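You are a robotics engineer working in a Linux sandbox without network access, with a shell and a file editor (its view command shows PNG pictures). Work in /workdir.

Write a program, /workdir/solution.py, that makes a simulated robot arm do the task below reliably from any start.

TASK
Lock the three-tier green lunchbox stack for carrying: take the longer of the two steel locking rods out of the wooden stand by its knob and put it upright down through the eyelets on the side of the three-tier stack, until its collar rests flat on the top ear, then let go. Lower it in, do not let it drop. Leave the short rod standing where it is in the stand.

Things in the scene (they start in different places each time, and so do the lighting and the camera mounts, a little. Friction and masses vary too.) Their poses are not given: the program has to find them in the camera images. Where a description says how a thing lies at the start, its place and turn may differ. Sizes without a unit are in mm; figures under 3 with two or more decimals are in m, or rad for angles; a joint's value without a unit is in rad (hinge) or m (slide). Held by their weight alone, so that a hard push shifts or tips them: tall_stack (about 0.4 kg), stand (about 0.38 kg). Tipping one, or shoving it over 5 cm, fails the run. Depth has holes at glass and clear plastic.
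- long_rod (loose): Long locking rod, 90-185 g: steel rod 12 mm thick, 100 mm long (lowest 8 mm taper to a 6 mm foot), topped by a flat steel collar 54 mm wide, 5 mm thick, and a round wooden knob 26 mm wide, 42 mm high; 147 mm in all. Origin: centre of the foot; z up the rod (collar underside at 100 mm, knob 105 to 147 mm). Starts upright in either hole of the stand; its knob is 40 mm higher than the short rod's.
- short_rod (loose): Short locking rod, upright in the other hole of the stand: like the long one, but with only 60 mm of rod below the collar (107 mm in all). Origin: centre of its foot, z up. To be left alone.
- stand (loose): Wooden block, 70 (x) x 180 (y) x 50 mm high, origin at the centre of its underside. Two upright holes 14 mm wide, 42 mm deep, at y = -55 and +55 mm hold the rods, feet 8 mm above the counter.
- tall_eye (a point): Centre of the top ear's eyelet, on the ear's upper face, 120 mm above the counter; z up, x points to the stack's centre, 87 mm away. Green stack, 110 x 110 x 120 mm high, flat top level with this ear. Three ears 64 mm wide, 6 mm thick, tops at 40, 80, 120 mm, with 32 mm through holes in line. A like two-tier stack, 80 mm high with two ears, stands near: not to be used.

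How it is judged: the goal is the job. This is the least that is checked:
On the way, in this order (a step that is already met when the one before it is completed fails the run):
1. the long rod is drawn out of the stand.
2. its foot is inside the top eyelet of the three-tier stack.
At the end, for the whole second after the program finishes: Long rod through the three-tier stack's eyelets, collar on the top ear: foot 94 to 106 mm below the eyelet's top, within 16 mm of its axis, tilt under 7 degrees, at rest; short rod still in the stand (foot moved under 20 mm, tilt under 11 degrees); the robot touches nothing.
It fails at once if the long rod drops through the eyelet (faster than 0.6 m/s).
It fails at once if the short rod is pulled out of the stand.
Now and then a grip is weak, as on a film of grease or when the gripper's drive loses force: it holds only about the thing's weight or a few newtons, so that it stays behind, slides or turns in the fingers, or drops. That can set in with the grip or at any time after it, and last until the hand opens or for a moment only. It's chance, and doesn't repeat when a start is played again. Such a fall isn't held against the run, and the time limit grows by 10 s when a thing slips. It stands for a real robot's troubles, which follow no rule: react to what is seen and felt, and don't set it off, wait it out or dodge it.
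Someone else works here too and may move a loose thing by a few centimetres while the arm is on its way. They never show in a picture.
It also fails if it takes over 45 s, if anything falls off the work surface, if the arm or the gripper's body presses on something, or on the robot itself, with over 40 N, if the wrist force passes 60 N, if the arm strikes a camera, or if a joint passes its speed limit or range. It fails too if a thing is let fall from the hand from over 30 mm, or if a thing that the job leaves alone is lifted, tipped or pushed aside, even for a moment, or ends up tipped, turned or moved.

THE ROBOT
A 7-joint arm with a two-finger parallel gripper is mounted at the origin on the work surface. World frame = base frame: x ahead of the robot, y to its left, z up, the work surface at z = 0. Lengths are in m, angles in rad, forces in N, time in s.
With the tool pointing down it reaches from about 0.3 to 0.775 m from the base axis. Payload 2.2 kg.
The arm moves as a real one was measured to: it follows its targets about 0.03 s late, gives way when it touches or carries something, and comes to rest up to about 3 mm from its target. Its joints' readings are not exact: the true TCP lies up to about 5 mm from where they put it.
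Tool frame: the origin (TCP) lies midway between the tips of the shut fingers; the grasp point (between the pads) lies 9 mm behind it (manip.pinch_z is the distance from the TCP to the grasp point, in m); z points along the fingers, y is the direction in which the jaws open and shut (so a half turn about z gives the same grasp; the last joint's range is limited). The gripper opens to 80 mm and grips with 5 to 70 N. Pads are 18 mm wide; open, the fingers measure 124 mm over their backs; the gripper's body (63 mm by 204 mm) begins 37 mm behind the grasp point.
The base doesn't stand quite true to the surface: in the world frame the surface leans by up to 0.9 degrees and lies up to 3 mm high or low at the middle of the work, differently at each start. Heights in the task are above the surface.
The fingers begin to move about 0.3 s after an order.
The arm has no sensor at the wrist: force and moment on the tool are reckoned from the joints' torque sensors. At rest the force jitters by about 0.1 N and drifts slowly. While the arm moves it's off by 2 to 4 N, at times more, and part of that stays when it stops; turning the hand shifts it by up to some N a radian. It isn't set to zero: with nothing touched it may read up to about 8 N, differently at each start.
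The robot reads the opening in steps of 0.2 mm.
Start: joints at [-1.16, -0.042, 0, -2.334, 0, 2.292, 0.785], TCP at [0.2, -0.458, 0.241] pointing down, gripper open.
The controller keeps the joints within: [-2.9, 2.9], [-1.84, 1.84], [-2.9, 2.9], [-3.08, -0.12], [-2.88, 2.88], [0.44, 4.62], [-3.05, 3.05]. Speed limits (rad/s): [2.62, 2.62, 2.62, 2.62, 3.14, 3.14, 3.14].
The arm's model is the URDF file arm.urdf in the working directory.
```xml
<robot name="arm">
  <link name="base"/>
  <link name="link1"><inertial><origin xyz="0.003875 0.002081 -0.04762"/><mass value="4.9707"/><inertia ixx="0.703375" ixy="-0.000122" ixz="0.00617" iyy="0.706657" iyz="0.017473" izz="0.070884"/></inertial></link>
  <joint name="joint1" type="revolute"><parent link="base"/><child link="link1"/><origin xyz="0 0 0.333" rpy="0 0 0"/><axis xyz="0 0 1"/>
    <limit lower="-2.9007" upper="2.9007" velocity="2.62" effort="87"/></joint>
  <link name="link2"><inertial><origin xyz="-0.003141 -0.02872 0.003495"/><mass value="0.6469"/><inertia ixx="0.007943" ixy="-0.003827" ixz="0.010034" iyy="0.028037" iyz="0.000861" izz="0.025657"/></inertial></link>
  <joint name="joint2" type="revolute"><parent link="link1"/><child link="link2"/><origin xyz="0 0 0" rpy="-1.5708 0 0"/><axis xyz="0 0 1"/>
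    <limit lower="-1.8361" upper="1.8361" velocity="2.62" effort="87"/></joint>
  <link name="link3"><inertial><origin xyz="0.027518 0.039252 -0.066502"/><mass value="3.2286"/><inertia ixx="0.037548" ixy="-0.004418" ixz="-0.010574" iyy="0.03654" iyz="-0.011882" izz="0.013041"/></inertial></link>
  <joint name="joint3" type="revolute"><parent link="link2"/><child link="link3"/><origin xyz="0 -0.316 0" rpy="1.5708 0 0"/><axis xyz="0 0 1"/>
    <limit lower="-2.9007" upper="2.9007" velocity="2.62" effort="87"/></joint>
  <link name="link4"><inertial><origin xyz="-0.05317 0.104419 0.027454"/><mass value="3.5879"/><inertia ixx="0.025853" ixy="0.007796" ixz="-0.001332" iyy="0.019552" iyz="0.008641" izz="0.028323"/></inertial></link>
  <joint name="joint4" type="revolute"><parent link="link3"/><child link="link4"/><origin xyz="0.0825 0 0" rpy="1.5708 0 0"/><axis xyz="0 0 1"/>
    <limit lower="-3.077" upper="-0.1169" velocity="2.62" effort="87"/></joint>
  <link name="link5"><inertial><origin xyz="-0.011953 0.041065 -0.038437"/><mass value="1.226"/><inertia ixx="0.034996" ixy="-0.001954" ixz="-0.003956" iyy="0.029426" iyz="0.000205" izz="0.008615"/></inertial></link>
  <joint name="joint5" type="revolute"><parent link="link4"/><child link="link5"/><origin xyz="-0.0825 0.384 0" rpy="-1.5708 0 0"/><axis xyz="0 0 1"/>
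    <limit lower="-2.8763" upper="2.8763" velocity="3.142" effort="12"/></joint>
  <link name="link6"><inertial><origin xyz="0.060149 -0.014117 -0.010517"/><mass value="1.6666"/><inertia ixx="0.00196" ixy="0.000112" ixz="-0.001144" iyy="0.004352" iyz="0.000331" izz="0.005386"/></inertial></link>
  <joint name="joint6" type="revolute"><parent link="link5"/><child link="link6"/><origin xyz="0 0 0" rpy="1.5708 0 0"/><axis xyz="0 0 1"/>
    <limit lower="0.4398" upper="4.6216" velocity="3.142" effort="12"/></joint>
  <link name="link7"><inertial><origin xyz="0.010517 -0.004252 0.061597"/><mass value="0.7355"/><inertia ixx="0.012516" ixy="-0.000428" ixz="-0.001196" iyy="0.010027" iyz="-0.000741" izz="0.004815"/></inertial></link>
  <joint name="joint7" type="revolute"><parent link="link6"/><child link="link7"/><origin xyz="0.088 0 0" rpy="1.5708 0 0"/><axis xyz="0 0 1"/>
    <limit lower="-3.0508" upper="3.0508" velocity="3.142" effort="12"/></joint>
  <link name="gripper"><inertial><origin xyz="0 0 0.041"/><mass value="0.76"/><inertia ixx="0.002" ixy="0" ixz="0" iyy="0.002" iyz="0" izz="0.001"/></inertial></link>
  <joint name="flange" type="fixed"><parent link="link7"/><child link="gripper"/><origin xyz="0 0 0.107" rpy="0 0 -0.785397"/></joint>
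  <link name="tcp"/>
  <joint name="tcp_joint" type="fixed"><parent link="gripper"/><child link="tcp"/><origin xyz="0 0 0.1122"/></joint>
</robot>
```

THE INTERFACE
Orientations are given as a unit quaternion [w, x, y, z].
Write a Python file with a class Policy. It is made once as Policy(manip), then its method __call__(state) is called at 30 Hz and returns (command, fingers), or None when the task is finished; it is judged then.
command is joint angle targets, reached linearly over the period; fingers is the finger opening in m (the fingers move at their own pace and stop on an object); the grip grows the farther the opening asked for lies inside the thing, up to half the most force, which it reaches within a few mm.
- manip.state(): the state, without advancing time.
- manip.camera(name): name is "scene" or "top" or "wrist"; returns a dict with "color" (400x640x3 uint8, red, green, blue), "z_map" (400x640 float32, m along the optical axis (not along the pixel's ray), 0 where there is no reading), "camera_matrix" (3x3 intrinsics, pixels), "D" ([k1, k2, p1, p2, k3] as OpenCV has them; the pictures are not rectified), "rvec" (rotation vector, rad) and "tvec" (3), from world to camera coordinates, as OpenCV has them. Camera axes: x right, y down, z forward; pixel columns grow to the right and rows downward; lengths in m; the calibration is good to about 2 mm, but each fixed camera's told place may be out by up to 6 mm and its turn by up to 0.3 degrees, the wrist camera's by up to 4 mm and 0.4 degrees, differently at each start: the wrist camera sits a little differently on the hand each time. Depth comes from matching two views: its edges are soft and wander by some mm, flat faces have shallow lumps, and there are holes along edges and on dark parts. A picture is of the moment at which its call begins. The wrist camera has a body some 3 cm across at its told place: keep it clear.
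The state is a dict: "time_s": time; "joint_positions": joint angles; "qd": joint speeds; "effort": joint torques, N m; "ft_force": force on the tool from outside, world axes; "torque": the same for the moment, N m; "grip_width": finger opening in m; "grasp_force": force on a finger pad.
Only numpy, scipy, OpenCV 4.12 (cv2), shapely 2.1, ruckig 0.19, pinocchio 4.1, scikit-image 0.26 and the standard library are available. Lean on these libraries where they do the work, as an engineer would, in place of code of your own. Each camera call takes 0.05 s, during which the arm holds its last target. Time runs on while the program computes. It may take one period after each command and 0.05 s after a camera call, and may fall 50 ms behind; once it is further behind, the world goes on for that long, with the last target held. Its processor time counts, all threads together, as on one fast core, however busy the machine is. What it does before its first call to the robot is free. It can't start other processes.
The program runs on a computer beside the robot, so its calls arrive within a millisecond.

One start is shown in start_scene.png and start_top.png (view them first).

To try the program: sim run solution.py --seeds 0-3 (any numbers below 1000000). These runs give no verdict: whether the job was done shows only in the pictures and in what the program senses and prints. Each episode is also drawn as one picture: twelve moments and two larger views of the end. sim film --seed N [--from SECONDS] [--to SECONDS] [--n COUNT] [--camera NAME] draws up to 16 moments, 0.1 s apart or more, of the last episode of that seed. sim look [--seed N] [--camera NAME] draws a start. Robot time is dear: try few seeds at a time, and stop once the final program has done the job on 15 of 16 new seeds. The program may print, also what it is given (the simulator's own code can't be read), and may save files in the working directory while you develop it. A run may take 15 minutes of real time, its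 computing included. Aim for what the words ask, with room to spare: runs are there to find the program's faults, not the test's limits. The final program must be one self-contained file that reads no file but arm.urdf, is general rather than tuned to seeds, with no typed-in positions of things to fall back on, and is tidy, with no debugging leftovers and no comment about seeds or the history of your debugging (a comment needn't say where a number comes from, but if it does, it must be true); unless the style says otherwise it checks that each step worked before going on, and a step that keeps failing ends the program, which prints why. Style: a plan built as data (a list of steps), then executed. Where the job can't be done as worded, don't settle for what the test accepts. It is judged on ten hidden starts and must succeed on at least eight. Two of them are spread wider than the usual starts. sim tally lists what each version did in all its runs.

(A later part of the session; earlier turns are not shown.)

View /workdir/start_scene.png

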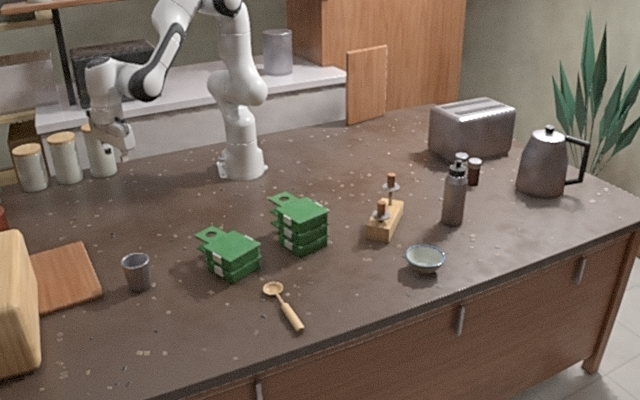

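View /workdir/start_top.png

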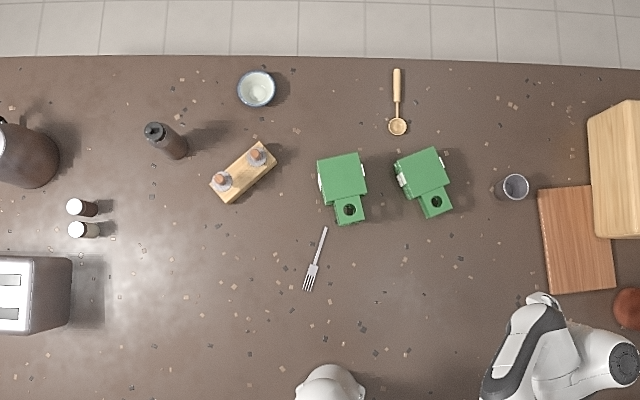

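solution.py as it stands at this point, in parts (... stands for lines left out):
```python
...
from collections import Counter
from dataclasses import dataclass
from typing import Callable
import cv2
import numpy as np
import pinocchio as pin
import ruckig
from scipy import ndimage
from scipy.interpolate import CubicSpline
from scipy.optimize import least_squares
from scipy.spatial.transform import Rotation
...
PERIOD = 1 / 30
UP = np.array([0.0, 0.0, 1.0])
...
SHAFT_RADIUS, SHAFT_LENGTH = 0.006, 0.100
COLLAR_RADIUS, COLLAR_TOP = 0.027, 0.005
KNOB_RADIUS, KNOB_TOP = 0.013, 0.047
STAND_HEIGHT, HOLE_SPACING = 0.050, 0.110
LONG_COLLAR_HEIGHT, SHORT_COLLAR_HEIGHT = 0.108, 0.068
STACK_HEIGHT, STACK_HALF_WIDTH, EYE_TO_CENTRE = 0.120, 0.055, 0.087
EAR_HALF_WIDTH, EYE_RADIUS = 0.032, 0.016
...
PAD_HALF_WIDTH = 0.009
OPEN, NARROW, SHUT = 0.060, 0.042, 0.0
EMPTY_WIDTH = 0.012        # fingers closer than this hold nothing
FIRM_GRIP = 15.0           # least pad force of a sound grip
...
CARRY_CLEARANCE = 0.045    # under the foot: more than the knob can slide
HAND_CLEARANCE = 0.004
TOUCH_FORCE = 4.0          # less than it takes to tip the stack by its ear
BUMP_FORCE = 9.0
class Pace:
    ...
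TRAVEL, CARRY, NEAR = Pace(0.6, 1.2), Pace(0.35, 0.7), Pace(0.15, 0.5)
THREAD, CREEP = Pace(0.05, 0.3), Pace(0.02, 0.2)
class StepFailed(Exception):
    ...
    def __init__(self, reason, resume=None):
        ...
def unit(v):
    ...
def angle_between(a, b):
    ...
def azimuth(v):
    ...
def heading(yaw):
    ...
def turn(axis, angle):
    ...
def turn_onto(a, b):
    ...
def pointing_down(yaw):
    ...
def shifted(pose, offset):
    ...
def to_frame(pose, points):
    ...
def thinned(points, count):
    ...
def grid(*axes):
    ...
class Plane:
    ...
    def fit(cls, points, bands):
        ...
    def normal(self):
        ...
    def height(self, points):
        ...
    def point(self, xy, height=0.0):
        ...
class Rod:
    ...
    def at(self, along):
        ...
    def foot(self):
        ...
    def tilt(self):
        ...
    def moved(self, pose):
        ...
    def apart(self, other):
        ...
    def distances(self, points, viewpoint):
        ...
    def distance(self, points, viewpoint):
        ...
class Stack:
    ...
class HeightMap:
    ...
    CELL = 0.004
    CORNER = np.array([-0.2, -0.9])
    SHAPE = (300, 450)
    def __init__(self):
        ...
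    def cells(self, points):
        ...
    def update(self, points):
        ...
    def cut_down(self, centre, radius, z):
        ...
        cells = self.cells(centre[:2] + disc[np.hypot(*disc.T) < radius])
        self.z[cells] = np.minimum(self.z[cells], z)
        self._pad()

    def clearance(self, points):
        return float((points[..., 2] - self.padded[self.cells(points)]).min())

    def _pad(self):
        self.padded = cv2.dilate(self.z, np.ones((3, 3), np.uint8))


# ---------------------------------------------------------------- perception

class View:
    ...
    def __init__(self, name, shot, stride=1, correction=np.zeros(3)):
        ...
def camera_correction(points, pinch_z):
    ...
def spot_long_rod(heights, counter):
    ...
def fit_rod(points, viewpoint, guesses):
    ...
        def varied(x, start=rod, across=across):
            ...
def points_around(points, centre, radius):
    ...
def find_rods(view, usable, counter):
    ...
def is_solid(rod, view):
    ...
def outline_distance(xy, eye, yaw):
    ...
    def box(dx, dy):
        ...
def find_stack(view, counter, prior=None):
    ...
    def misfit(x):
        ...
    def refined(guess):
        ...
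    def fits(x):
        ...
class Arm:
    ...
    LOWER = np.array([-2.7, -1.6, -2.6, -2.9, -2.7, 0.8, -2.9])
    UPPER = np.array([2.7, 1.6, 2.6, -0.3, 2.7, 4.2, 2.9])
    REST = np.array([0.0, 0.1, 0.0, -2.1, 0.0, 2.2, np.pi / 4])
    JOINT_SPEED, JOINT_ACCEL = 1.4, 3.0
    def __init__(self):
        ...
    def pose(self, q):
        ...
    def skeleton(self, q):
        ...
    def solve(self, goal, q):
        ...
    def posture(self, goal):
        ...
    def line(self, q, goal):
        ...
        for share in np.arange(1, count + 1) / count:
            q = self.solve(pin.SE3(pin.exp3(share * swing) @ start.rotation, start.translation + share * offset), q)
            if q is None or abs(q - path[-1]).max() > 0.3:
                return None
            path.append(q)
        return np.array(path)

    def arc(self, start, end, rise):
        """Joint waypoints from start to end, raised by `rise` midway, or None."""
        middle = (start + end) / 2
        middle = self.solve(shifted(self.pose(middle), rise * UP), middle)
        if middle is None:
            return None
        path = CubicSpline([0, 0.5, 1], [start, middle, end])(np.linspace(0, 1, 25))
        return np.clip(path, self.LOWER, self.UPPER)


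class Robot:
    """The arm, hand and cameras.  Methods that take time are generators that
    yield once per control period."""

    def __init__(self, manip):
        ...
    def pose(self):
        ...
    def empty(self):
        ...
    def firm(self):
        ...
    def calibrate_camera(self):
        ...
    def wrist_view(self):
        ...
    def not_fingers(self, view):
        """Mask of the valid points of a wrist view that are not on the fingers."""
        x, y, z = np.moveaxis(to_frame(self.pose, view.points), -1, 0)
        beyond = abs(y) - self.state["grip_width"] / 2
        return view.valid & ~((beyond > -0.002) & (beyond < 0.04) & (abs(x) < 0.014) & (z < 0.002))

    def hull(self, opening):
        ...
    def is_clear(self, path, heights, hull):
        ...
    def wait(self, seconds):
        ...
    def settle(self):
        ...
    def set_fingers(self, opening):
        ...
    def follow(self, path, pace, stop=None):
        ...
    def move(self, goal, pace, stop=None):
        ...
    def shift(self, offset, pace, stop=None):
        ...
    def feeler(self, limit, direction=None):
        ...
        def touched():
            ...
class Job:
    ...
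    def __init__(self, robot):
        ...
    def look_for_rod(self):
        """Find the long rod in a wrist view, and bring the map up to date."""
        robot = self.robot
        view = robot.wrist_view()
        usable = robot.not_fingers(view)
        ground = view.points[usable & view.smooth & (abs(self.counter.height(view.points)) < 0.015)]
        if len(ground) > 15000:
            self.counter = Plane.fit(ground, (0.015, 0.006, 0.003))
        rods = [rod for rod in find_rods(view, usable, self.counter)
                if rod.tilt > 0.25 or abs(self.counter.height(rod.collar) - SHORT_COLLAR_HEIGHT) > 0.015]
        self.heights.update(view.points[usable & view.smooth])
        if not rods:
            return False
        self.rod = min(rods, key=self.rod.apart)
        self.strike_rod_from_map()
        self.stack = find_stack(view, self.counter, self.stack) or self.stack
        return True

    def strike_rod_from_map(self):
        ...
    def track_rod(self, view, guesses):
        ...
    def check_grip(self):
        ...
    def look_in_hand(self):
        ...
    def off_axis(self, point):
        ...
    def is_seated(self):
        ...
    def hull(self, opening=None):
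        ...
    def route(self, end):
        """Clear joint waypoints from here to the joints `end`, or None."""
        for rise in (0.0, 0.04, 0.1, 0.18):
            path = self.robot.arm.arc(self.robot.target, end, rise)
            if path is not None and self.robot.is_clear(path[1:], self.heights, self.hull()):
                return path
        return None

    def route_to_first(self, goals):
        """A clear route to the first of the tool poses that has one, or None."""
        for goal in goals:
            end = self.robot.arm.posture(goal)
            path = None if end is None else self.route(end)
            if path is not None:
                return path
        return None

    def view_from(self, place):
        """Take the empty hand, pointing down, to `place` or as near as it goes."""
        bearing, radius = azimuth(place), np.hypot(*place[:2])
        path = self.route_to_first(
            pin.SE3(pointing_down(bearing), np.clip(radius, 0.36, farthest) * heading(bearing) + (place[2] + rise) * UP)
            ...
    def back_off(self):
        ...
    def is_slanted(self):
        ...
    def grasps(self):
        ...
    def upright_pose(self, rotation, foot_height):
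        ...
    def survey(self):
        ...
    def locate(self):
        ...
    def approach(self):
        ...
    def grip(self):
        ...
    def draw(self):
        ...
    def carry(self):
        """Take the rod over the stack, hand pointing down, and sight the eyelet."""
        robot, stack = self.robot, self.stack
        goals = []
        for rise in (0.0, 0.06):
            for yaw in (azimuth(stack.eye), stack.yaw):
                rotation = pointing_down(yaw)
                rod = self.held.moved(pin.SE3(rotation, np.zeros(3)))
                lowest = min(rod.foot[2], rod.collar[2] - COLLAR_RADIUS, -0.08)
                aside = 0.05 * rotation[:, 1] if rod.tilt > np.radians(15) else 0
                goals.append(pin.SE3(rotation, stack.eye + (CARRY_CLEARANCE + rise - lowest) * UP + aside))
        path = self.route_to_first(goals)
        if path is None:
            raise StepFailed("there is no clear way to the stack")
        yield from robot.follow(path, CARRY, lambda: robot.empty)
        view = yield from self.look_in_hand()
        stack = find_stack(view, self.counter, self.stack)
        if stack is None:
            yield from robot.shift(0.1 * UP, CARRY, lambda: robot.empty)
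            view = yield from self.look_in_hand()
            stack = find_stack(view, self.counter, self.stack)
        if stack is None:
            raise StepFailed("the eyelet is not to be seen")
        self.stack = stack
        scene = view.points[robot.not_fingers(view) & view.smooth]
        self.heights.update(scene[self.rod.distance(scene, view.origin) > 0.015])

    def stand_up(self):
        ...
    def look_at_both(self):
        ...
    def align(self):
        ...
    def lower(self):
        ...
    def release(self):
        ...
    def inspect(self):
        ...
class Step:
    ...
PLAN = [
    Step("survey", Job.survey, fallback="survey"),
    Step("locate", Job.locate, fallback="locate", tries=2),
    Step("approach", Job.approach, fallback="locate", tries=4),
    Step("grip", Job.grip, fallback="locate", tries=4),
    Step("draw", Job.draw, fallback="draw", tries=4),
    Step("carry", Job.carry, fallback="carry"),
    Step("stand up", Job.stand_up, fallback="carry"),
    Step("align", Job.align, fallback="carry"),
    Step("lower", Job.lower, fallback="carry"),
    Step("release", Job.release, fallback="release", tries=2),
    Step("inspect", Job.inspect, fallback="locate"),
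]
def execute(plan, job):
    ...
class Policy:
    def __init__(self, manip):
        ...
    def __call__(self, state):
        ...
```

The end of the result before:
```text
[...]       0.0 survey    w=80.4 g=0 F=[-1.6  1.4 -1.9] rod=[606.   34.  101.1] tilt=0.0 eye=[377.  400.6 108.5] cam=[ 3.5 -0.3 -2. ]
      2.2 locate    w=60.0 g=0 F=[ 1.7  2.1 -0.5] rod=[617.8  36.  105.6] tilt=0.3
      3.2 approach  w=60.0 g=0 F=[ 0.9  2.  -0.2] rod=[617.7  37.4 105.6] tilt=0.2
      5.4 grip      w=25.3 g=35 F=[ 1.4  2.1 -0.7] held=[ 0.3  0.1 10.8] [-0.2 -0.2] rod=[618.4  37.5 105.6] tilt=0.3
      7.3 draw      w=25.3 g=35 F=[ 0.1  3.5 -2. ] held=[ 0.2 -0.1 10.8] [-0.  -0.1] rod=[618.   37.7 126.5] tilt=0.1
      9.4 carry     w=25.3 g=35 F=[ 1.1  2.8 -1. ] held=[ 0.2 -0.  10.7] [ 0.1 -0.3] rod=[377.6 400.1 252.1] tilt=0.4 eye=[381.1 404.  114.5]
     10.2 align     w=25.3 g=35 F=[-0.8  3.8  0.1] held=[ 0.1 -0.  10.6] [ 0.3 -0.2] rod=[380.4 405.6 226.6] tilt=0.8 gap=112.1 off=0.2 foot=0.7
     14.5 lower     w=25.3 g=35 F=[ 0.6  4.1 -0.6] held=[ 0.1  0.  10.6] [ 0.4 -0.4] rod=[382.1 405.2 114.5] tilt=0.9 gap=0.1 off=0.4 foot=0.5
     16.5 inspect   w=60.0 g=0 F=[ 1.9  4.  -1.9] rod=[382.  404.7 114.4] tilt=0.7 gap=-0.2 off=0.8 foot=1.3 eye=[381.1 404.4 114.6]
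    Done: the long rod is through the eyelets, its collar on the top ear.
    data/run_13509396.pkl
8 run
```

```bash
cd /workdir; cat > off3.py <<'E'
import pickle,glob,sys,numpy as np
from solution import *
np.set_printoptions(precision=1,suppress=True,linewidth=200)
class M:
    pinch_z=.0088
    def state(s):return s.st
    def camera(s,n):return s.c[n]
def load(f):
    sh,log=pickle.load(open(f,'rb'));m=M();m.st=sh[0][1];m.c={'wrist':sh[0][2],'top':sh[1][2]};r=Robot(m);j=Job(r);list(j.survey())
    def at(i):m.st=sh[i][1];m.c[sh[i][0]]=sh[i][2];r.state=m.st;r.target=m.st['joint_positions']
    return sh,log,r,j,at
if __name__=='__main__':
  for f in sorted(glob.glob('data/run_*')):
    sh,log,r,j,at=load(f);at(2);v=r.wrist_view();p=to_frame(r.pose,v.points[r.not_fingers(v)&v.smooth]);p=p[p[:,2]<.04]*1e3
    print(f,len(p),p[:5].round().tolist())
E
python off3.py
```

```text
data/run_13459346.pkl 0 []
data/run_13459860.pkl 0 []
data/run_13460087.pkl 0 []
data/run_13460178.pkl 0 []
data/run_13473769.pkl 18 [[17.0, 42.0, -48.0], [18.0, 43.0, -49.0], [18.0, 40.0, -49.0], [17.0, 41.0, -49.0], [17.0, -56.0, -49.0]]
data/run_13473935.pkl 42 [[18.0, -55.0, -50.0], [18.0, -55.0, -50.0], [17.0, -55.0, -50.0], [17.0, -55.0, -49.0], [18.0, -53.0, -50.0]]
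data/run_13488842.pkl 0 []
data/run_13490042.pkl 0 []
data/run_13493586.pkl 0 []
data/run_13496355.pkl 0 []
data/run_13509396.pkl 0 []
data/run_13509977.pkl 0 []
```

```bash
cd /workdir; python - <<'E'
s=open('solution.py').read()
s=s.replace("""        return view.valid & ~((beyond > -0.002) & (beyond < 0.04) & (abs(x) < 0.014) & (z < 0.002))
""","""        fingers = (beyond > -0.002) & (beyond < 0.05) & (abs(x) < 0.014 - 0.25 * z) & (z < 0.002)
        return view.valid & ~fingers & (z > -0.042)

    def scenery(self, view):
        \"\"\"The points of a wrist view that are well clear of the hand.\"\"\"
        hand = view.valid & (to_frame(self.pose, view.points)[..., 2] < 0.015)
        return view.points[view.smooth & ~ndimage.binary_dilation(hand, iterations=4)]
""")
s=s.replace("self.heights.update(view.points[usable & view.smooth])","self.heights.update(robot.scenery(view))")
s=s.replace("scene = view.points[robot.not_fingers(view) & view.smooth]","scene = robot.scenery(view)")
open('solution.py','w').write(s)
E
cat > inj.py <<'E'

# ---- development fault injection: open the fingers for a moment some time after the grip
_P2=Policy
class Policy(_P2):
    t0=None
    def __call__(s,st):
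        o=super().__call__(st)
        if o is None:return o
        if s.t0 is None and st['grasp_force']>20:s.t0=st['time_s']
        if s.t0 is not None and DELAY<st['time_s']-s.t0<DELAY+HOLD:return o[0],WIDTH
        return o
E
(cat solution.py devtail.py inj.py; echo "DELAY,HOLD,WIDTH=2.6,0.4,0.034") > dev.py; sim run dev.py --seeds 4-5 | cut -c1-190
```

```text
seed 4: ran (34.73 s, 0.54 s of it while the program computed)
  peaks (forces smoothed over 0.04 s; joint_speed as a share of its limit): {'wrist_N': 3.61, 'joint_speed': 0.54}
  printed:
      0.0 survey    w=80.4 g=0 F=[-3.9 -1.3 -0.6] rod=[ 590.  -222.   108.6] tilt=0.0 eye=[481.5 241.9 119.1] cam=[-0.6  0.6 -3.7]
      1.9 locate    w=60.0 g=0 F=[-0.8 -3.3 -1.6] rod=[ 597.9 -223.7  111. ] tilt=2.0
      2.8 approach  w=60.0 g=0 F=[-0.9 -0.4 -0.2] rod=[ 598.8 -222.8  110.7] tilt=2.1
      4.7 grip      w=25.3 g=35 F=[ 2.  -1.6 -0.1] held=[ 0.3 -0.1 10. ] [1.6 1.4] rod=[ 599.  -223.3  110.6] tilt=2.2
      6.6 draw      w=25.3 g=35 F=[-0.6 -3.8 -0.4] held=[ 0.5 -0.4 10.1] [1.  1.2] rod=[ 598.8 -222.8  131.8] tilt=1.7
      8.5 carry     w=0.5 g=0 F=[ 3.3 -1.4 -1.1] rod=[524.  182.2 265.4] tilt=1.6 eye=[481.5 241.9 119.1]
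    Step 'carry' failed: the rod slipped out of the fingers.
     15.5 locate    w=60.0 g=0 F=[ 3.  -1.7 -0.4] rod=[524.  182.2 265.4] tilt=1.6
    Step 'locate' failed: the long rod is not to be seen.
     22.1 locate    w=60.0 g=0 F=[ 1.4 -0.7  0.9] rod=[526.4 149.3  30.3] tilt=76.6
     22.1 approach  w=60.0 g=0 F=[ 1.4 -0.7  0.9] rod=[526.4 149.3  30.3] tilt=76.6
    Step 'approach' failed: there is no clear way to the knob.
     24.6 locate    w=60.0 g=0 F=[ 2.4 -0.5 -1.1] rod=[570.6 156.9  32. ] tilt=83.0
     24.6 approach  w=60.0 g=0 F=[ 2.4 -0.5 -1.1] rod=[570.6 156.9  32. ] tilt=83.0
    Step 'approach' failed: there is no clear way to the knob.
     26.9 locate    w=60.0 g=0 F=[ 0.9 -0.6 -0.6] rod=[526.  148.8  30. ] tilt=79.6
     26.9 approach  w=60.0 g=0 F=[ 0.9 -0.6 -0.6] rod=[526.  148.8  30. ] tilt=79.6
    Step 'approach' failed: there is no clear way to the knob.
     33.3 locate    w=60.0 g=0 F=[ 0.9 -2.3 -0.8] rod=[526.2 149.1  31.2] tilt=78.7
     33.3 approach  w=60.0 g=0 F=[ 0.9 -2.3 -0.8] rod=[526.2 149.1  31.2] tilt=78.7
    Giving up: step 'approach' failed 4 times: there is no clear way to the knob.
    data/run_13570447.pkl
seed 5: ran (22.89 s, 0.07 s of it while the program computed)
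  peaks (forces smoothed over 0.04 s; joint_speed as a share of its limit): {'wrist_N': 3.14, 'joint_speed': 0.43}
  printed:
      0.0 survey    w=80.4 g=0 F=[-0.4 -1.8 -0.6] rod=[562.   42.  109.9] tilt=0.0 eye=[ 537.1 -238.7  116.7] cam=[-2.2 -0.4 -2.8]
      2.1 locate    w=60.0 g=0 F=[-2.1 -5.5 -1.6] rod=[566.7  51.  106.6] tilt=0.9
      3.1 approach  w=60.0 g=0 F=[-1.7 -5.1 -0.6] rod=[567.   50.9 106.7] tilt=1.1
      4.9 grip      w=25.3 g=35 F=[-2.5 -7.4  0.1] held=[ 0.3 -0.1 10. ] [ 0.8 -0.3] rod=[567.3  51.  106.8] tilt=0.9
      7.4 draw      w=60.0 g=0 F=[-2.4 -6.6 -1.6] rod=[567.6  50.9 106.8] tilt=1.0
    Step 'draw' failed: the rod slides in the fingers.
      8.2 locate    w=37.6 g=0 F=[-2.6 -4.7  0.2] rod=[567.2  51.1 106.7] tilt=1.5
      9.1 approach  w=60.0 g=0 F=[-1.9 -6.  -0. ] rod=[567.6  50.5 106.8] tilt=1.4
     11.0 grip      w=25.3 g=35 F=[-1.1 -4.8 -0. ] held=[ 0.2  0.5 10.1] [1.3 0.3] rod=[568.1  50.3 106.8] tilt=1.4
     12.8 draw      w=25.3 g=35 F=[-3.  -6.1 -0.9] held=[ 0.4 -0.1 10.2] [ 0.9 -0.1] rod=[567.3  50.7 128.3] tilt=1.1
     14.4 carry     w=25.3 g=35 F=[-1.2 -3.1 -2.5] held=[ 0.2 -0.1 10.2] [1.2 0.1] rod=[ 536.7 -238.2  260. ] tilt=1.2 eye=[ 542.1 -238.6  115. ]
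     14.4 stand up  w=25.3 g=35 F=[-1.2 -3.1 -2.5] held=[ 0.2 -0.1 10.2] [1.2 0.1] rod=[ 536.7 -238.2  260. ] tilt=1.2
     15.3 align     w=25.3 g=35 F=[-3.4 -3.7 -0.4] held=[ 0.4  0.2 10.2] [ 1.  -0.1] rod=[ 542.8 -241.6  226.7] tilt=0.6 gap=111.8 off=1.0 foot=1.6
     19.6 lower     w=25.3 g=35 F=[-1.8 -3.5 -0.2] held=[ 0.2 -0.2 10.1] [1.1 0.1] rod=[ 542.2 -238.7  115.2] tilt=1.2 gap=0.0 off=0.6 foot=0.9
     21.5 release   w=60.0 g=0 F=[ 0.4 -4.2  0.4] rod=[ 542.2 -238.7  115.2] tilt=1.2
     21.5 inspect   w=60.0 g=0 F=[ 0.4 -4.2  0.4] rod=[ 541.6 -238.7  115.1] tilt=1.2 gap=-0.1 off=0.9 foot=1.3 eye=[ 542.4 -239.3  115.2]
    Done: the long rod is through the eyelets, its collar on the top ear.
    data/run_13562255.pkl
seed 4 drawn, picture: /workdir/pics/film_21_4.png
seed 5 drawn, picture: /workdir/pics/film_21_5.png
2 run
```

```bash
cd /workdir; cat > off4.py <<'E'
from off3 import *
sh,log,r,j,at=load(sys.argv[1]);a,b=map(float,sys.argv[2:4])
for s in log:
    if a<s['time_s']<b:print(round(s['time_s'],2),round(s['grip_width']*1e3,1),round(s['grasp_force'],1),s['ft_force'],r.arm.pose(s['joint_positions']).translation*1e3)
ims=[]
for i,(n,st,c) in enumerate(sh):
    if a<st['time_s']<b:
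        im=c['color'][...,::-1].copy();cv2.putText(im,f"{i} {st['time_s']:.1f}",(5,25),0,.8,(0,255,255),2);ims.append(im)
ims=ims[:12]
while len(ims)%3:ims.append(ims[0]*0)
cv2.imwrite('m.png',np.vstack([np.hstack(ims[i:i+3]) for i in range(0,len(ims),3)]))
E
python off4.py data/run_13562255.pkl 4.5 6.0; python off4.py data/run_13570447.pkl 8 25 >/dev/null
```

View /workdir/m.png

```text
4.53 50.7 0.0 [-2.6 -7.3  0.1] [567.1  50.8 116.8]
4.56 47.5 0.0 [-2.5 -7.2 -0.1] [567.1  50.8 116.8]
4.59 44.3 0.0 [-2.3 -7.3 -0.1] [567.1  50.8 116.8]
4.62 41.1 0.0 [-2.4 -7.1 -0.1] [567.1  50.8 116.8]
4.66 37.6 0.0 [-2.5 -7.2  0.1] [567.1  50.8 116.8]
4.69 34.4 0.0 [-2.4 -7.   0.2] [567.1  50.8 116.8]
4.72 31.0 0.0 [-2.5 -7.3 -0.1] [567.1  50.8 116.8]
4.76 27.8 0.0 [-2.4 -7.2 -0.1] [567.1  50.8 116.8]
4.79 25.3 35.0 [-2.2 -7.7  0. ] [567.1  50.8 116.8]
4.83 25.3 35.0 [-2.4 -7.3  0. ] [567.1  50.8 116.8]
4.86 25.3 35.0 [-2.2 -7.4  0.1] [567.1  50.8 116.8]
4.89 25.3 35.0 [-2.5 -7.6 -0.1] [567.1  50.8 116.8]
4.92 25.3 35.0 [-2.5 -7.4  0.1] [567.1  50.8 116.8]
4.96 25.3 35.0 [-2.4 -7.5 -0. ] [567.1  50.8 116.8]
4.99 25.3 26.2 [-2.4 -7.5 -0.1] [567.1  50.8 116.8]
5.03 25.6 10.8 [-2.4 -7.1 -0.6] [567.1  50.8 116.8]
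5.06 25.8 8.5 [-2.4 -7.1 -0.9] [567.1  50.8 116.9]
5.09 25.8 8.0 [-2.3 -7.1 -0.8] [567.2  50.8 117.1]
5.12 25.8 7.9 [-2.2 -7.1 -0.9] [567.3  50.8 117.3]
5.16 25.8 7.9 [-2.3 -7.1 -0.5] [567.4  50.8 117.5]
5.19 25.8 7.9 [-2.4 -6.9 -0.4] [567.4  50.8 117.6]
5.28 25.8 7.9 [-2.4 -7.2 -0.3] [567.4  50.8 117.7]
5.31 25.8 7.9 [-2.1 -7.2 -0.5] [567.4  50.8 117.7]
5.34 25.8 7.9 [-2.3 -7.1 -0.6] [567.4  50.8 117.7]
5.38 25.8 7.9 [-2.4 -7.  -0.4] [567.4  50.9 117.7]
5.41 25.8 7.9 [-2.1 -7.  -0.4] [567.4  50.9 117.7]
5.44 25.8 7.9 [-2.3 -7.  -0.5] [567.4  50.9 117.7]
5.47 25.8 7.9 [-2.2 -7.  -0.6] [567.4  50.8 117.7]
5.51 25.8 7.9 [-2.1 -7.1 -0.4] [567.4  50.8 117.7]
5.54 25.8 7.9 [-2.1 -7.1 -0.4] [567.4  50.9 117.7]
5.58 25.8 7.9 [-2.2 -7.1 -0.4] [567.4  50.9 117.7]
5.61 25.8 7.9 [-2.3 -7.1 -0.8] [567.4  50.8 117.7]
5.64 25.8 7.9 [-2.2 -7.1 -0.5] [567.4  50.9 117.7]
5.67 25.8 7.9 [-2.2 -7.2 -0.7] [567.4  50.8 117.7]
5.71 25.8 7.9 [-2.2 -7.2 -0.3] [567.4  50.8 117.7]
5.74 25.8 7.9 [-2.2 -7.2 -0.5] [567.4  50.8 117.7]
5.78 25.8 7.9 [-2.  -7.1 -0.6] [567.4  50.8 117.7]
5.81 26.8 0.0 [-2.1 -7.2  0.2] [567.4  50.9 117.7]
5.84 29.0 0.0 [-2.1 -7.1  0.1] [567.5  50.8 117.7]
5.88 32.0 0.0 [-2.2 -7.1  0.2] [567.5  50.9 117.8]
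5.91 34.9 0.0 [-2.2 -7.   0.3] [567.5  50.9 117.9]
5.94 38.1 0.0 [-2.2 -6.9  0.1] [567.5  50.8 117.9]
5.97 41.6 0.0 [-2.  -7.   0.1] [567.5  50.9 117.9]
```

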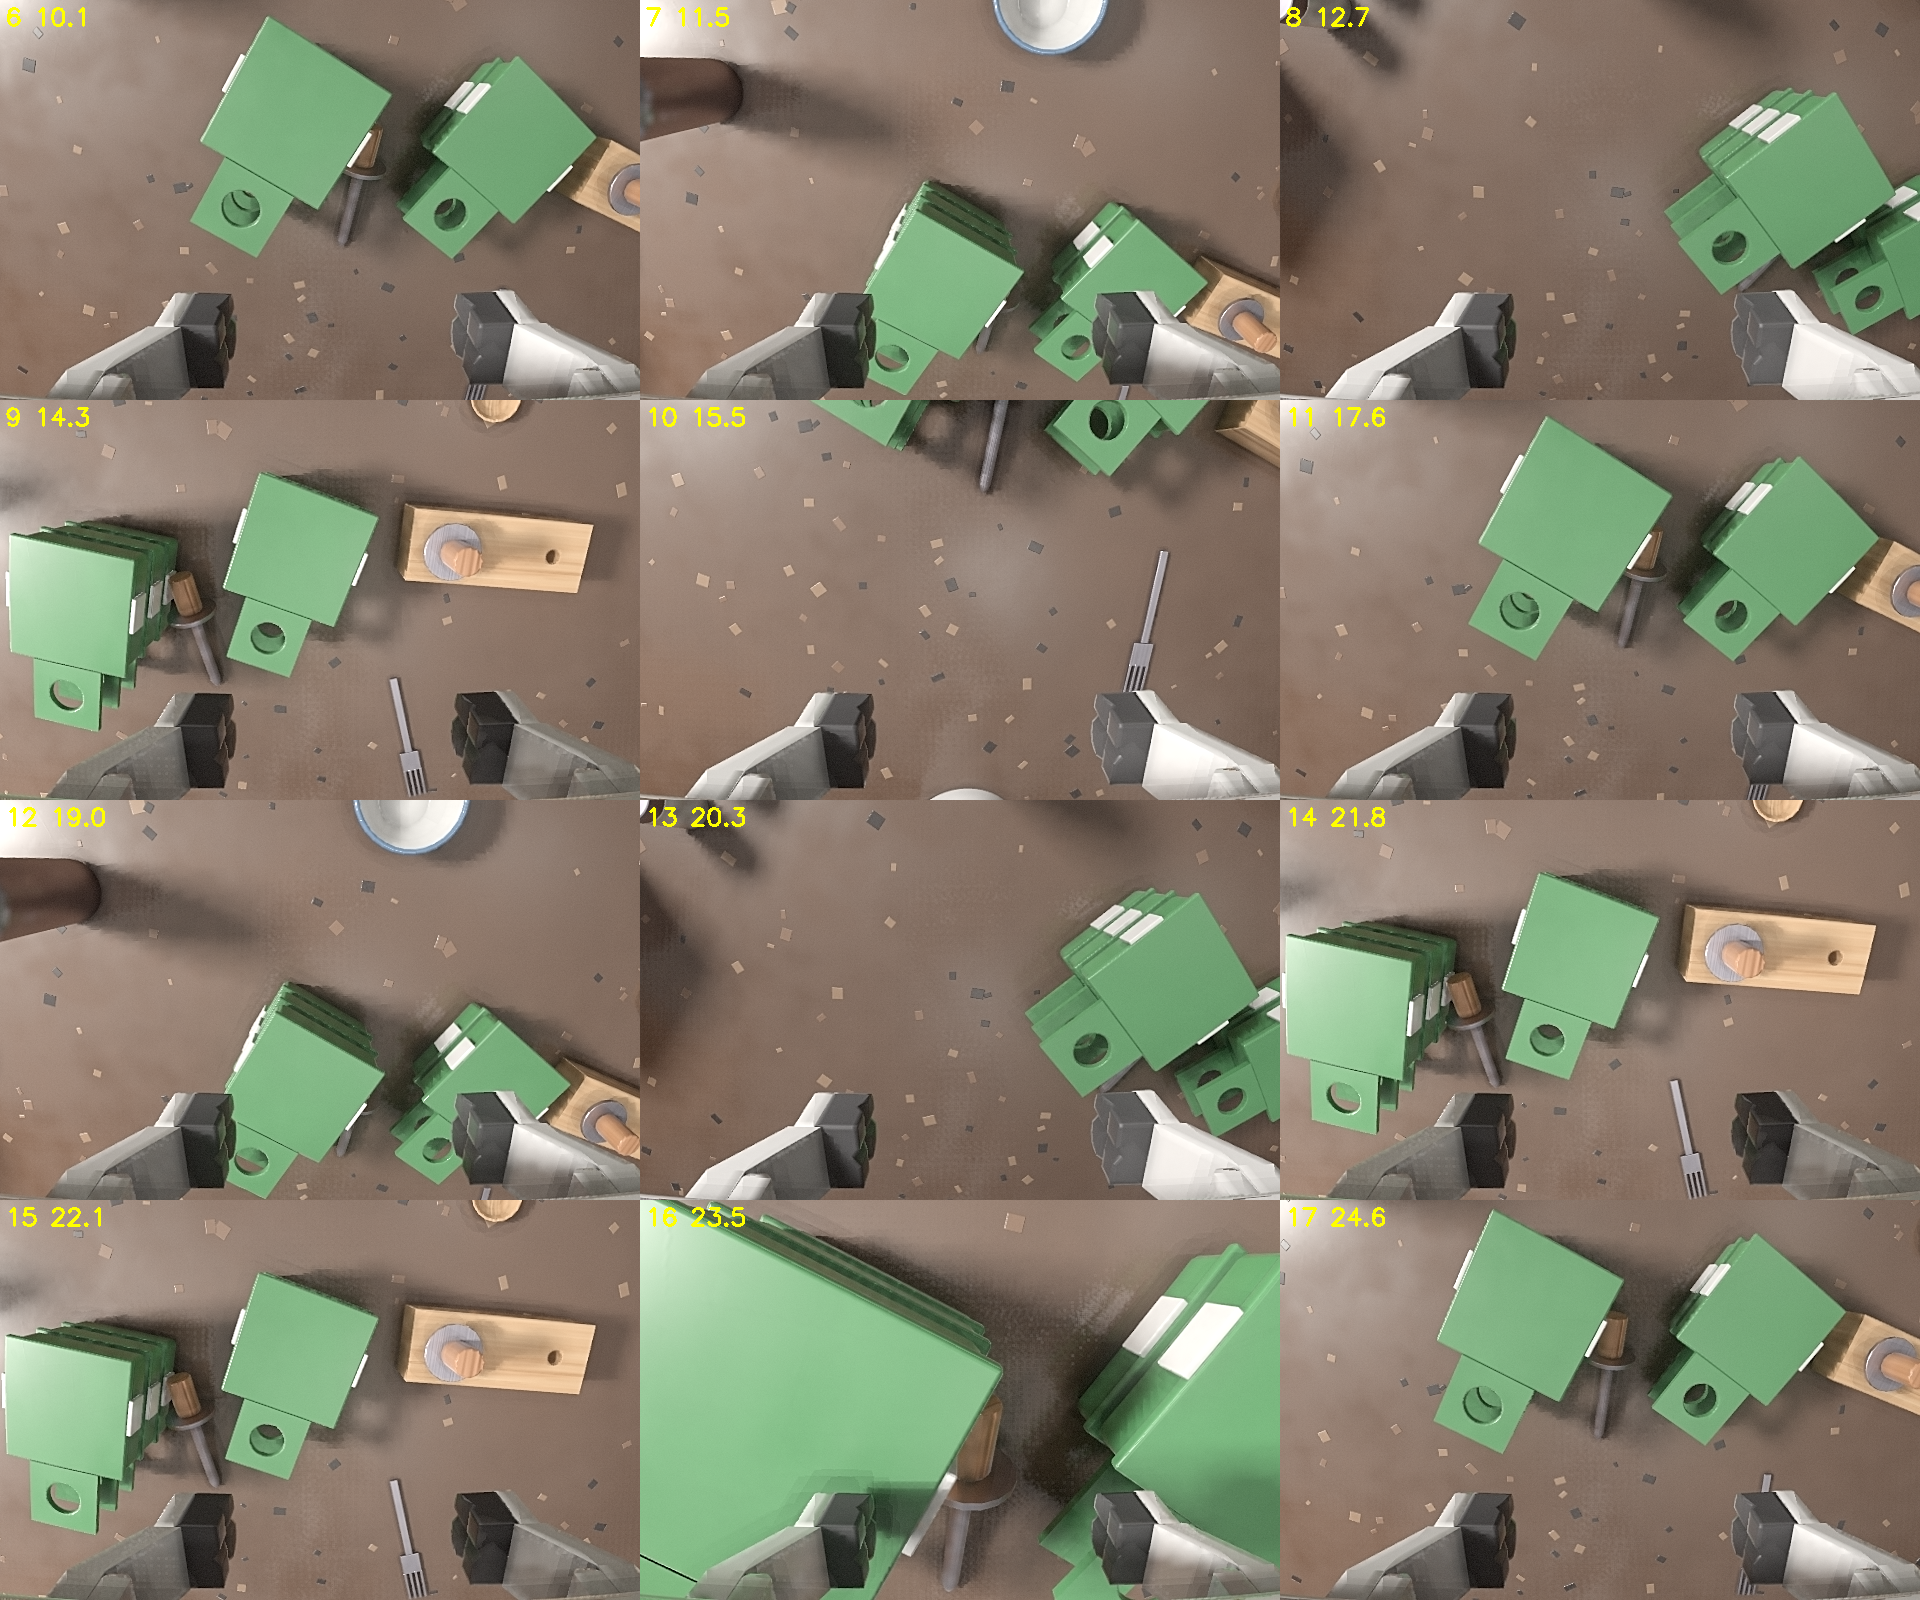

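```bash
cd /workdir; python - <<'E'
s=open('solution.py').read()
s=s.replace('''    def arc(self, start, end, rise):
        """Joint waypoints from start to end, raised by `rise` midway, or None."""
        middle = (start + end) / 2
        middle = self.solve(shifted(self.pose(middle), rise * UP), middle)
        if middle is None:
            return None
        path = CubicSpline([0, 0.5, 1], [start, middle, end])(np.linspace(0, 1, 25))
        return np.clip(path, self.LOWER, self.UPPER)
''','''    def arc(self, start, end, rise, inward=0.0):
        """Joint waypoints from start to end, bowed midway by `rise` upwards and
        by `inward` towards the base, or None."""
        middle = (start + end) / 2
        pose = self.pose(middle)
        middle = self.solve(shifted(pose, rise * UP - inward * heading(azimuth(pose.translation))), middle)
        if middle is None:
            return None
        path = CubicSpline([0, 0.5, 1], [start, middle, end])(np.linspace(0, 1, 25))
        return np.clip(path, self.LOWER, self.UPPER)
''')
s=s.replace('''    def _pad(self):''','''    def room(self, points, counter):
        """How far each point is, seen from above, from anything standing up."""
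        centres = self.CORNER + self.CELL * np.moveaxis(np.indices(self.SHAPE), 0, -1)
        free = counter.height(np.dstack([centres, self.z])) < 0.03
        return self.CELL * cv2.distanceTransform(np.uint8(free), cv2.DIST_L2, 3)[self.cells(points)]

    def _pad(self):''')
s=s.replace('''        """Clear joint waypoints from here to the joints `end`, or None."""
        for rise in (0.0, 0.04, 0.1, 0.18):
            path = self.robot.arm.arc(self.robot.target, end, rise)
            if path is not None and self.robot.is_clear(path[1:], self.heights, self.hull()):
                return path
        return None
''','''        """Clear joint waypoints from here to the joints `end`, or None."""
        robot = self.robot
        for rise in (0.0, 0.04, 0.1, 0.18):
            paths = [robot.arm.arc(robot.target, end, rise, inward)
                     for inward in ((0.0, 0.07, 0.14, 0.2) if self.held else (0.0,))]
            paths = [path for path in paths if path is not None]
            if len(paths) > 1:
                paths = self.over_open_counter_first(paths)
            for path in paths:
                if robot.is_clear(path[1:], self.heights, self.hull()):
                    return path
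        return None

    def over_open_counter_first(self, paths):
        """Order paths by how little they carry the rod over or beside things,
        which it could knock or get wedged between if it fell."""
        places = np.array([[self.robot.arm.pose(q).act(self.held.collar) for q in path] for path in paths])
        crowding = np.clip(1 - self.heights.room(places, self.counter) / 0.12, 0.15, 1)
        lengths = np.linalg.norm(np.gradient(places, axis=1), axis=-1)
        return [paths[index] for index in np.argsort((crowding * lengths).sum(1))]
''')
open('solution.py','w').write(s)
E
(cat solution.py devtail.py inj.py; echo "DELAY,HOLD,WIDTH=2.75,0.4,0.034") > dev.py; sim run dev.py --seeds 12-15 | cut -c1-190
```

```text
seed 12: ran (31.46 s, 0.11 s of it while the program computed)
  peaks (forces smoothed over 0.04 s; joint_speed as a share of its limit): {'wrist_N': 3.2, 'joint_speed': 0.38}
  printed:
      0.0 survey    w=80.4 g=0 F=[ 2.8  2.3 -0.7] rod=[582.  266.  100.9] tilt=0.0 eye=[ 520.5 -109.1  113.7] cam=[-1.1  0.8  1.5]
      2.7 locate    w=60.0 g=0 F=[ 2.7  1.7 -1. ] rod=[581.3 271.2 108.1] tilt=1.8
      3.7 approach  w=60.0 g=0 F=[ 2.2  2.1 -0.3] rod=[581.4 271.  108. ] tilt=1.4
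      5.5 grip      w=25.3 g=35 F=[ 2.5  2.1 -0.5] held=[1.1 0.1 9.9] [-0.9  1.3] rod=[582.2 270.6 108. ] tilt=1.5
      8.2 draw      w=60.0 g=0 F=[ 3.   0.9 -0. ] rod=[582.1 271.4 109.3] tilt=1.1
    Step 'draw' failed: the rod slides in the fingers.
      9.1 locate    w=59.0 g=0 F=[2.4 2.7 1.3] rod=[576.9 275.1 107.9] tilt=3.0
     10.1 approach  w=60.0 g=0 F=[ 2.5  1.1 -0.7] rod=[577.4 274.6 107.9] tilt=3.0
     11.9 grip      w=25.3 g=35 F=[ 2.3 -0.8  0.2] held=[ 1.3  1.1 10.1] [-2.1 -2.1] rod=[578.  274.3 107.9] tilt=2.9
     14.4 draw      w=60.0 g=0 F=[2.5 1.6 0.3] rod=[577.9 275.1 107.8] tilt=2.3
    Step 'draw' failed: the rod slides in the fingers.
     15.1 locate    w=60.0 g=0 F=[ 2.8  0.6 -1.2] rod=[577.3 271.  107.9] tilt=3.1
     16.1 approach  w=60.0 g=0 F=[ 1.3  1.6 -1.8] rod=[577.7 270.9 107.9] tilt=3.3
     17.9 grip      w=25.3 g=35 F=[3.3 1.7 0.4] held=[ 1.7 -0.  10. ] [-2.8  1.7] rod=[578.4 270.7 107.9] tilt=3.2
     19.8 draw      w=25.3 g=35 F=[ 2.8  2.3 -2.3] held=[ 1.7 -0.4 10.1] [-2.8  1.4] rod=[577.4 270.6 129.3] tilt=2.9
     23.1 carry     w=25.3 g=35 F=[ 0.4  1.1 -1.5] held=[ 1.7 -0.4 10.1] [-2.7  1.4] rod=[ 522.3 -109.2  256.4] tilt=3.1 eye=[ 523.6 -107.4  122.1]
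     23.1 stand up  w=25.3 g=35 F=[ 0.4  1.1 -1.5] held=[ 1.7 -0.4 10.1] [-2.7  1.4] rod=[ 522.3 -109.2  256.4] tilt=3.1
     23.9 align     w=25.3 g=35 F=[ 2.8  2.6 -3.2] held=[ 1.7 -0.3 10. ] [-2.8  1.1] rod=[ 523.4 -107.2  234.6] tilt=0.4 gap=112.5 off=0.4 foot=0.8
     28.1 lower     w=25.3 g=35 F=[ 1.8  2.9 -1.1] held=[ 1.7 -0.4 10.1] [-2.9  1.4] rod=[ 523.6 -108.2  122.2] tilt=0.3 gap=0.1 off=0.7 foot=0.7
     30.1 release   w=60.0 g=0 F=[ 2.2  1.4 -1.3] rod=[ 523.6 -108.2  122.2] tilt=0.3
     30.1 inspect   w=60.0 g=0 F=[ 2.2  1.4 -1.3] rod=[ 523.1 -107.6  122.2] tilt=0.4 gap=-0.1 off=0.8 foot=0.4 eye=[ 524.  -107.7  122.3]
    Done: the long rod is through the eyelets, its collar on the top ear.
    data/run_13644635.pkl
seed 13: ran (15.77 s, 0.28 s of it while the program computed)
  peaks (forces smoothed over 0.04 s; joint_speed as a share of its limit): {'wrist_N': 3.35, 'joint_speed': 0.34}; upsets: ['tall_stack was moved 32 mm at 1.5 s']
  printed:
      0.0 survey    w=80.4 g=0 F=[-2.1  4.   1. ] rod=[590.  378.  110.3] tilt=0.0 eye=[ 524.2 -104.3  120.3] cam=[ 0.4 -1.   1. ]
      3.1 locate    w=60.0 g=0 F=[3.6 1.8 2.2] rod=[586.6 379.7 108.9] tilt=0.8
      4.0 approach  w=60.0 g=0 F=[3.1 1.3 1.3] rod=[586.3 380.2 108.8] tilt=0.6
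      5.9 grip      w=25.3 g=35 F=[2.  1.6 1. ] held=[ 0.4  0.3 10.1] [ 0.  -0.6] rod=[586.7 380.2 108.8] tilt=0.6
      7.8 draw      w=25.3 g=35 F=[3.4 1.1 0.2] held=[ 0.5  0.3 10.1] [-0.1 -0.5] rod=[586.1 379.8 129.9] tilt=0.5
     10.0 carry     w=0.5 g=0 F=[1.5 1.4 2.4] rod=[547.2 -69.  267.7] tilt=0.5 eye=[ 524.2 -104.3  120.3]
    Step 'carry' failed: the rod slipped out of the fingers.
     11.9 locate    w=60.0 g=0 F=[-0.2  1.7  0.7] rod=[593.6 -33.7  24.3] tilt=76.8
     11.9 approach  w=60.0 g=0 F=[-0.2  1.7  0.7] rod=[593.6 -33.7  24.3] tilt=76.8
    Step 'approach' failed: there is no clear way to the knob.
     13.0 locate    w=60.0 g=0 F=[-0.3  2.   3.2] rod=[593.4 -33.4  24.7] tilt=77.8
     13.0 approach  w=60.0 g=0 F=[-0.3  2.   3.2] rod=[593.4 -33.4  24.7] tilt=77.8
    Step 'approach' failed: there is no clear way to the knob.
     13.4 locate    w=60.0 g=0 F=[-0.3  1.8  3.2] rod=[593.3 -33.5  24.7] tilt=77.5
     13.4 approach  w=60.0 g=0 F=[-0.3  1.8  3.2] rod=[593.3 -33.5  24.7] tilt=77.5
    Step 'approach' failed: there is no clear way to the knob.
     14.4 locate    w=60.0 g=0 F=[0.5 1.4 0.6] rod=[593.8 -33.7  24.7] tilt=77.4
     14.4 approach  w=60.0 g=0 F=[0.5 1.4 0.6] rod=[593.8 -33.7  24.7] tilt=77.4
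    Giving up: step 'approach' failed 4 times: there is no clear way to the knob.
    data/run_13626068.pkl
seed 14: ran (15.78 s, 0.57 s of it while the program computed)
  peaks (forces smoothed over 0.04 s; joint_speed as a share of its limit): {'wrist_N': 2.93, 'joint_speed': 0.44}
  printed:
      0.0 survey    w=80.4 g=0 F=[1.7 0.4 0.1] rod=[622.  350.  110.2] tilt=0.0 eye=[571.8 -32.1 122.3] cam=[ 2.4 -0.5 -0.6]
      3.0 locate    w=60.0 g=0 F=[ 1.2  0.8 -0.6] rod=[625.5 348.2 106.4] tilt=0.1
      4.1 approach  w=60.0 g=0 F=[1.6 2.3 0.5] rod=[625.7 347.4 106.8] tilt=0.4
      6.3 grip      w=25.3 g=35 F=[ 2.7  0.5 -1.2] held=[ 0.3 -0.7 10. ] [-0.4  0.7] rod=[626.4 346.6 106.9] tilt=0.8
      8.3 draw      w=25.3 g=35 F=[ 3.1  1.9 -1.5] held=[-0.2 -0.5 10. ] [-0.6  1.4] rod=[625.8 346.  128.3] tilt=1.4
     10.3 carry     w=0.5 g=0 F=[ 2.7  0.7 -0.1] rod=[497.5  52.3 266.7] tilt=1.4 eye=[571.8 -32.1 122.3]
    Step 'carry' failed: the rod slipped out of the fingers.
     12.3 locate    w=60.0 g=0 F=[ 2.6  1.  -1.5] rod=[462.2  35.6  23.4] tilt=77.3
     12.3 approach  w=60.0 g=0 F=[ 2.6  1.  -1.5] rod=[462.2  35.6  23.4] tilt=77.3
    Step 'approach' failed: there is no clear way to the knob.
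     13.8 locate    w=60.0 g=0 F=[ 1.9  0.1 -0.6] rod=[463.2  32.8  24.6] tilt=77.1
     13.8 approach  w=60.0 g=0 F=[ 1.9  0.1 -0.6] rod=[463.2  32.8  24.6] tilt=77.1
    Step 'approach' failed: there is no clear way to the knob.
     14.1 locate    w=60.0 g=0 F=[ 2.6  0.5 -1.1] rod=[463.1  32.6  24.6] tilt=77.1
     14.1 approach  w=60.0 g=0 F=[ 2.6  0.5 -1.1] rod=[463.1  32.6  24.6] tilt=77.1
    Step 'approach' failed: there is no clear way to the knob.
     14.4 locate    w=60.0 g=0 F=[ 2.6  0.8 -1.1] rod=[463.2  32.5  24.6] tilt=77.1
     14.4 approach  w=60.0 g=0 F=[ 2.6  0.8 -1.1] rod=[463.2  32.5  24.6] tilt=77.1
    Giving up: step 'approach' failed 4 times: there is no clear way to the knob.
    data/run_13626510.pkl
seed 15: ran (31.52 s, 0.11 s of it while the program computed)
  peaks (forces smoothed over 0.04 s; joint_speed as a share of its limit): {'wrist_N': 3.3, 'joint_speed': 0.48}
  printed:
      0.0 survey    w=80.4 g=0 F=[ 0.5 -1.  -0.1] rod=[438.  102.  111.8] tilt=0.0 eye=[610.7 362.  125. ] cam=[-0.7  4.1  1.7]
      2.2 locate    w=60.0 g=0 F=[-4.3 -1.   1.7] rod=[438.1 103.9 106.2] tilt=0.3
      3.2 approach  w=60.0 g=0 F=[-2.9 -1.7  1.4] rod=[438.9 104.  105.9] tilt=0.8
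      5.0 grip      w=25.3 g=35 F=[-3.9 -1.8  1. ] held=[ 0.8  0.5 10.3] [ 0.3 -0.6] rod=[439.8 103.8 105.7] tilt=0.7
      6.9 draw      w=25.3 g=35 F=[-3.5 -0.9  0.1] held=[ 0.9  0.2 10.4] [ 0.  -0.4] rod=[439.2 103.9 127.8] tilt=0.5
      8.6 carry     w=4.9 g=0 F=[-3.5 -2.5  1.1] rod=[612.  361.9 268.6] tilt=0.4 eye=[610.7 362.  125. ]
    Step 'carry' failed: the rod slipped out of the fingers.
     10.7 locate    w=60.0 g=0 F=[-4.2 -0.3  2.3] rod=[535.1 237.7  27.4] tilt=76.8
     12.7 approach  w=60.0 g=0 F=[-2.9 -2.4  1. ] rod=[539.1 236.7  23.9] tilt=77.0
     14.6 grip      w=25.3 g=35 F=[-4.3 -0.8 -0. ] held=[20.8  0.1  8. ] [-44.1  -0.7] rod=[539.9 236.6  24.2] tilt=77.1
     16.6 draw      w=25.3 g=35 F=[-5.  -1.8 -1.6] held=[20.6  0.2  8. ] [-44.   -0.2] rod=[539.1 236.4  45.7] tilt=76.7
     18.9 carry     w=25.3 g=35 F=[-4.5 -1.9 -0.3] held=[20.7  0.2  8.1] [-44.   -0.2] rod=[656.8 354.1 237.9] tilt=50.2 eye=[613.1 386.4 122.8]
     20.7 stand up  w=25.3 g=35 F=[ 1.6 -2.7  0.9] held=[21.   0.2  8. ] [-44.1  -0.3] rod=[615.4 383.6 265.7] tilt=1.0
     21.5 align     w=25.3 g=35 F=[ 1.5 -2.8  2. ] held=[21.   0.2  8. ] [-44.1  -0.3] rod=[614.3 384.5 235.2] tilt=1.0 gap=112.4 off=0.3 foot=0.7
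     25.8 lower     w=25.3 g=35 F=[ 0.6 -2.3  2.2] held=[20.9  0.2  8.1] [-43.9  -0.3] rod=[612.9 386.2 124.1] tilt=0.9 gap=1.3 off=0.2 foot=0.7
     28.6 release   w=42.1 g=0 F=[ 0.4 -2.4  1.8] rod=[612.9 386.2 124.1] tilt=0.9
     30.2 inspect   w=42.1 g=0 F=[-4.  -1.6  2.1] rod=[610.2 383.9 122.3] tilt=1.0 gap=-0.1 off=3.7 foot=3.3 eye=[612.4 386.8 122.4]
    Done: the long rod is through the eyelets, its collar on the top ear.
    data/run_13638704.pkl
seed 12 drawn, picture: /workdir/pics/film_25_12.png
seed 13 drawn, picture: /workdir/pics/film_25_13.png
seed 14 drawn, picture: /workdir/pics/film_25_14.png
seed 15 drawn, picture: /workdir/pics/film_25_15.png
4 run
```

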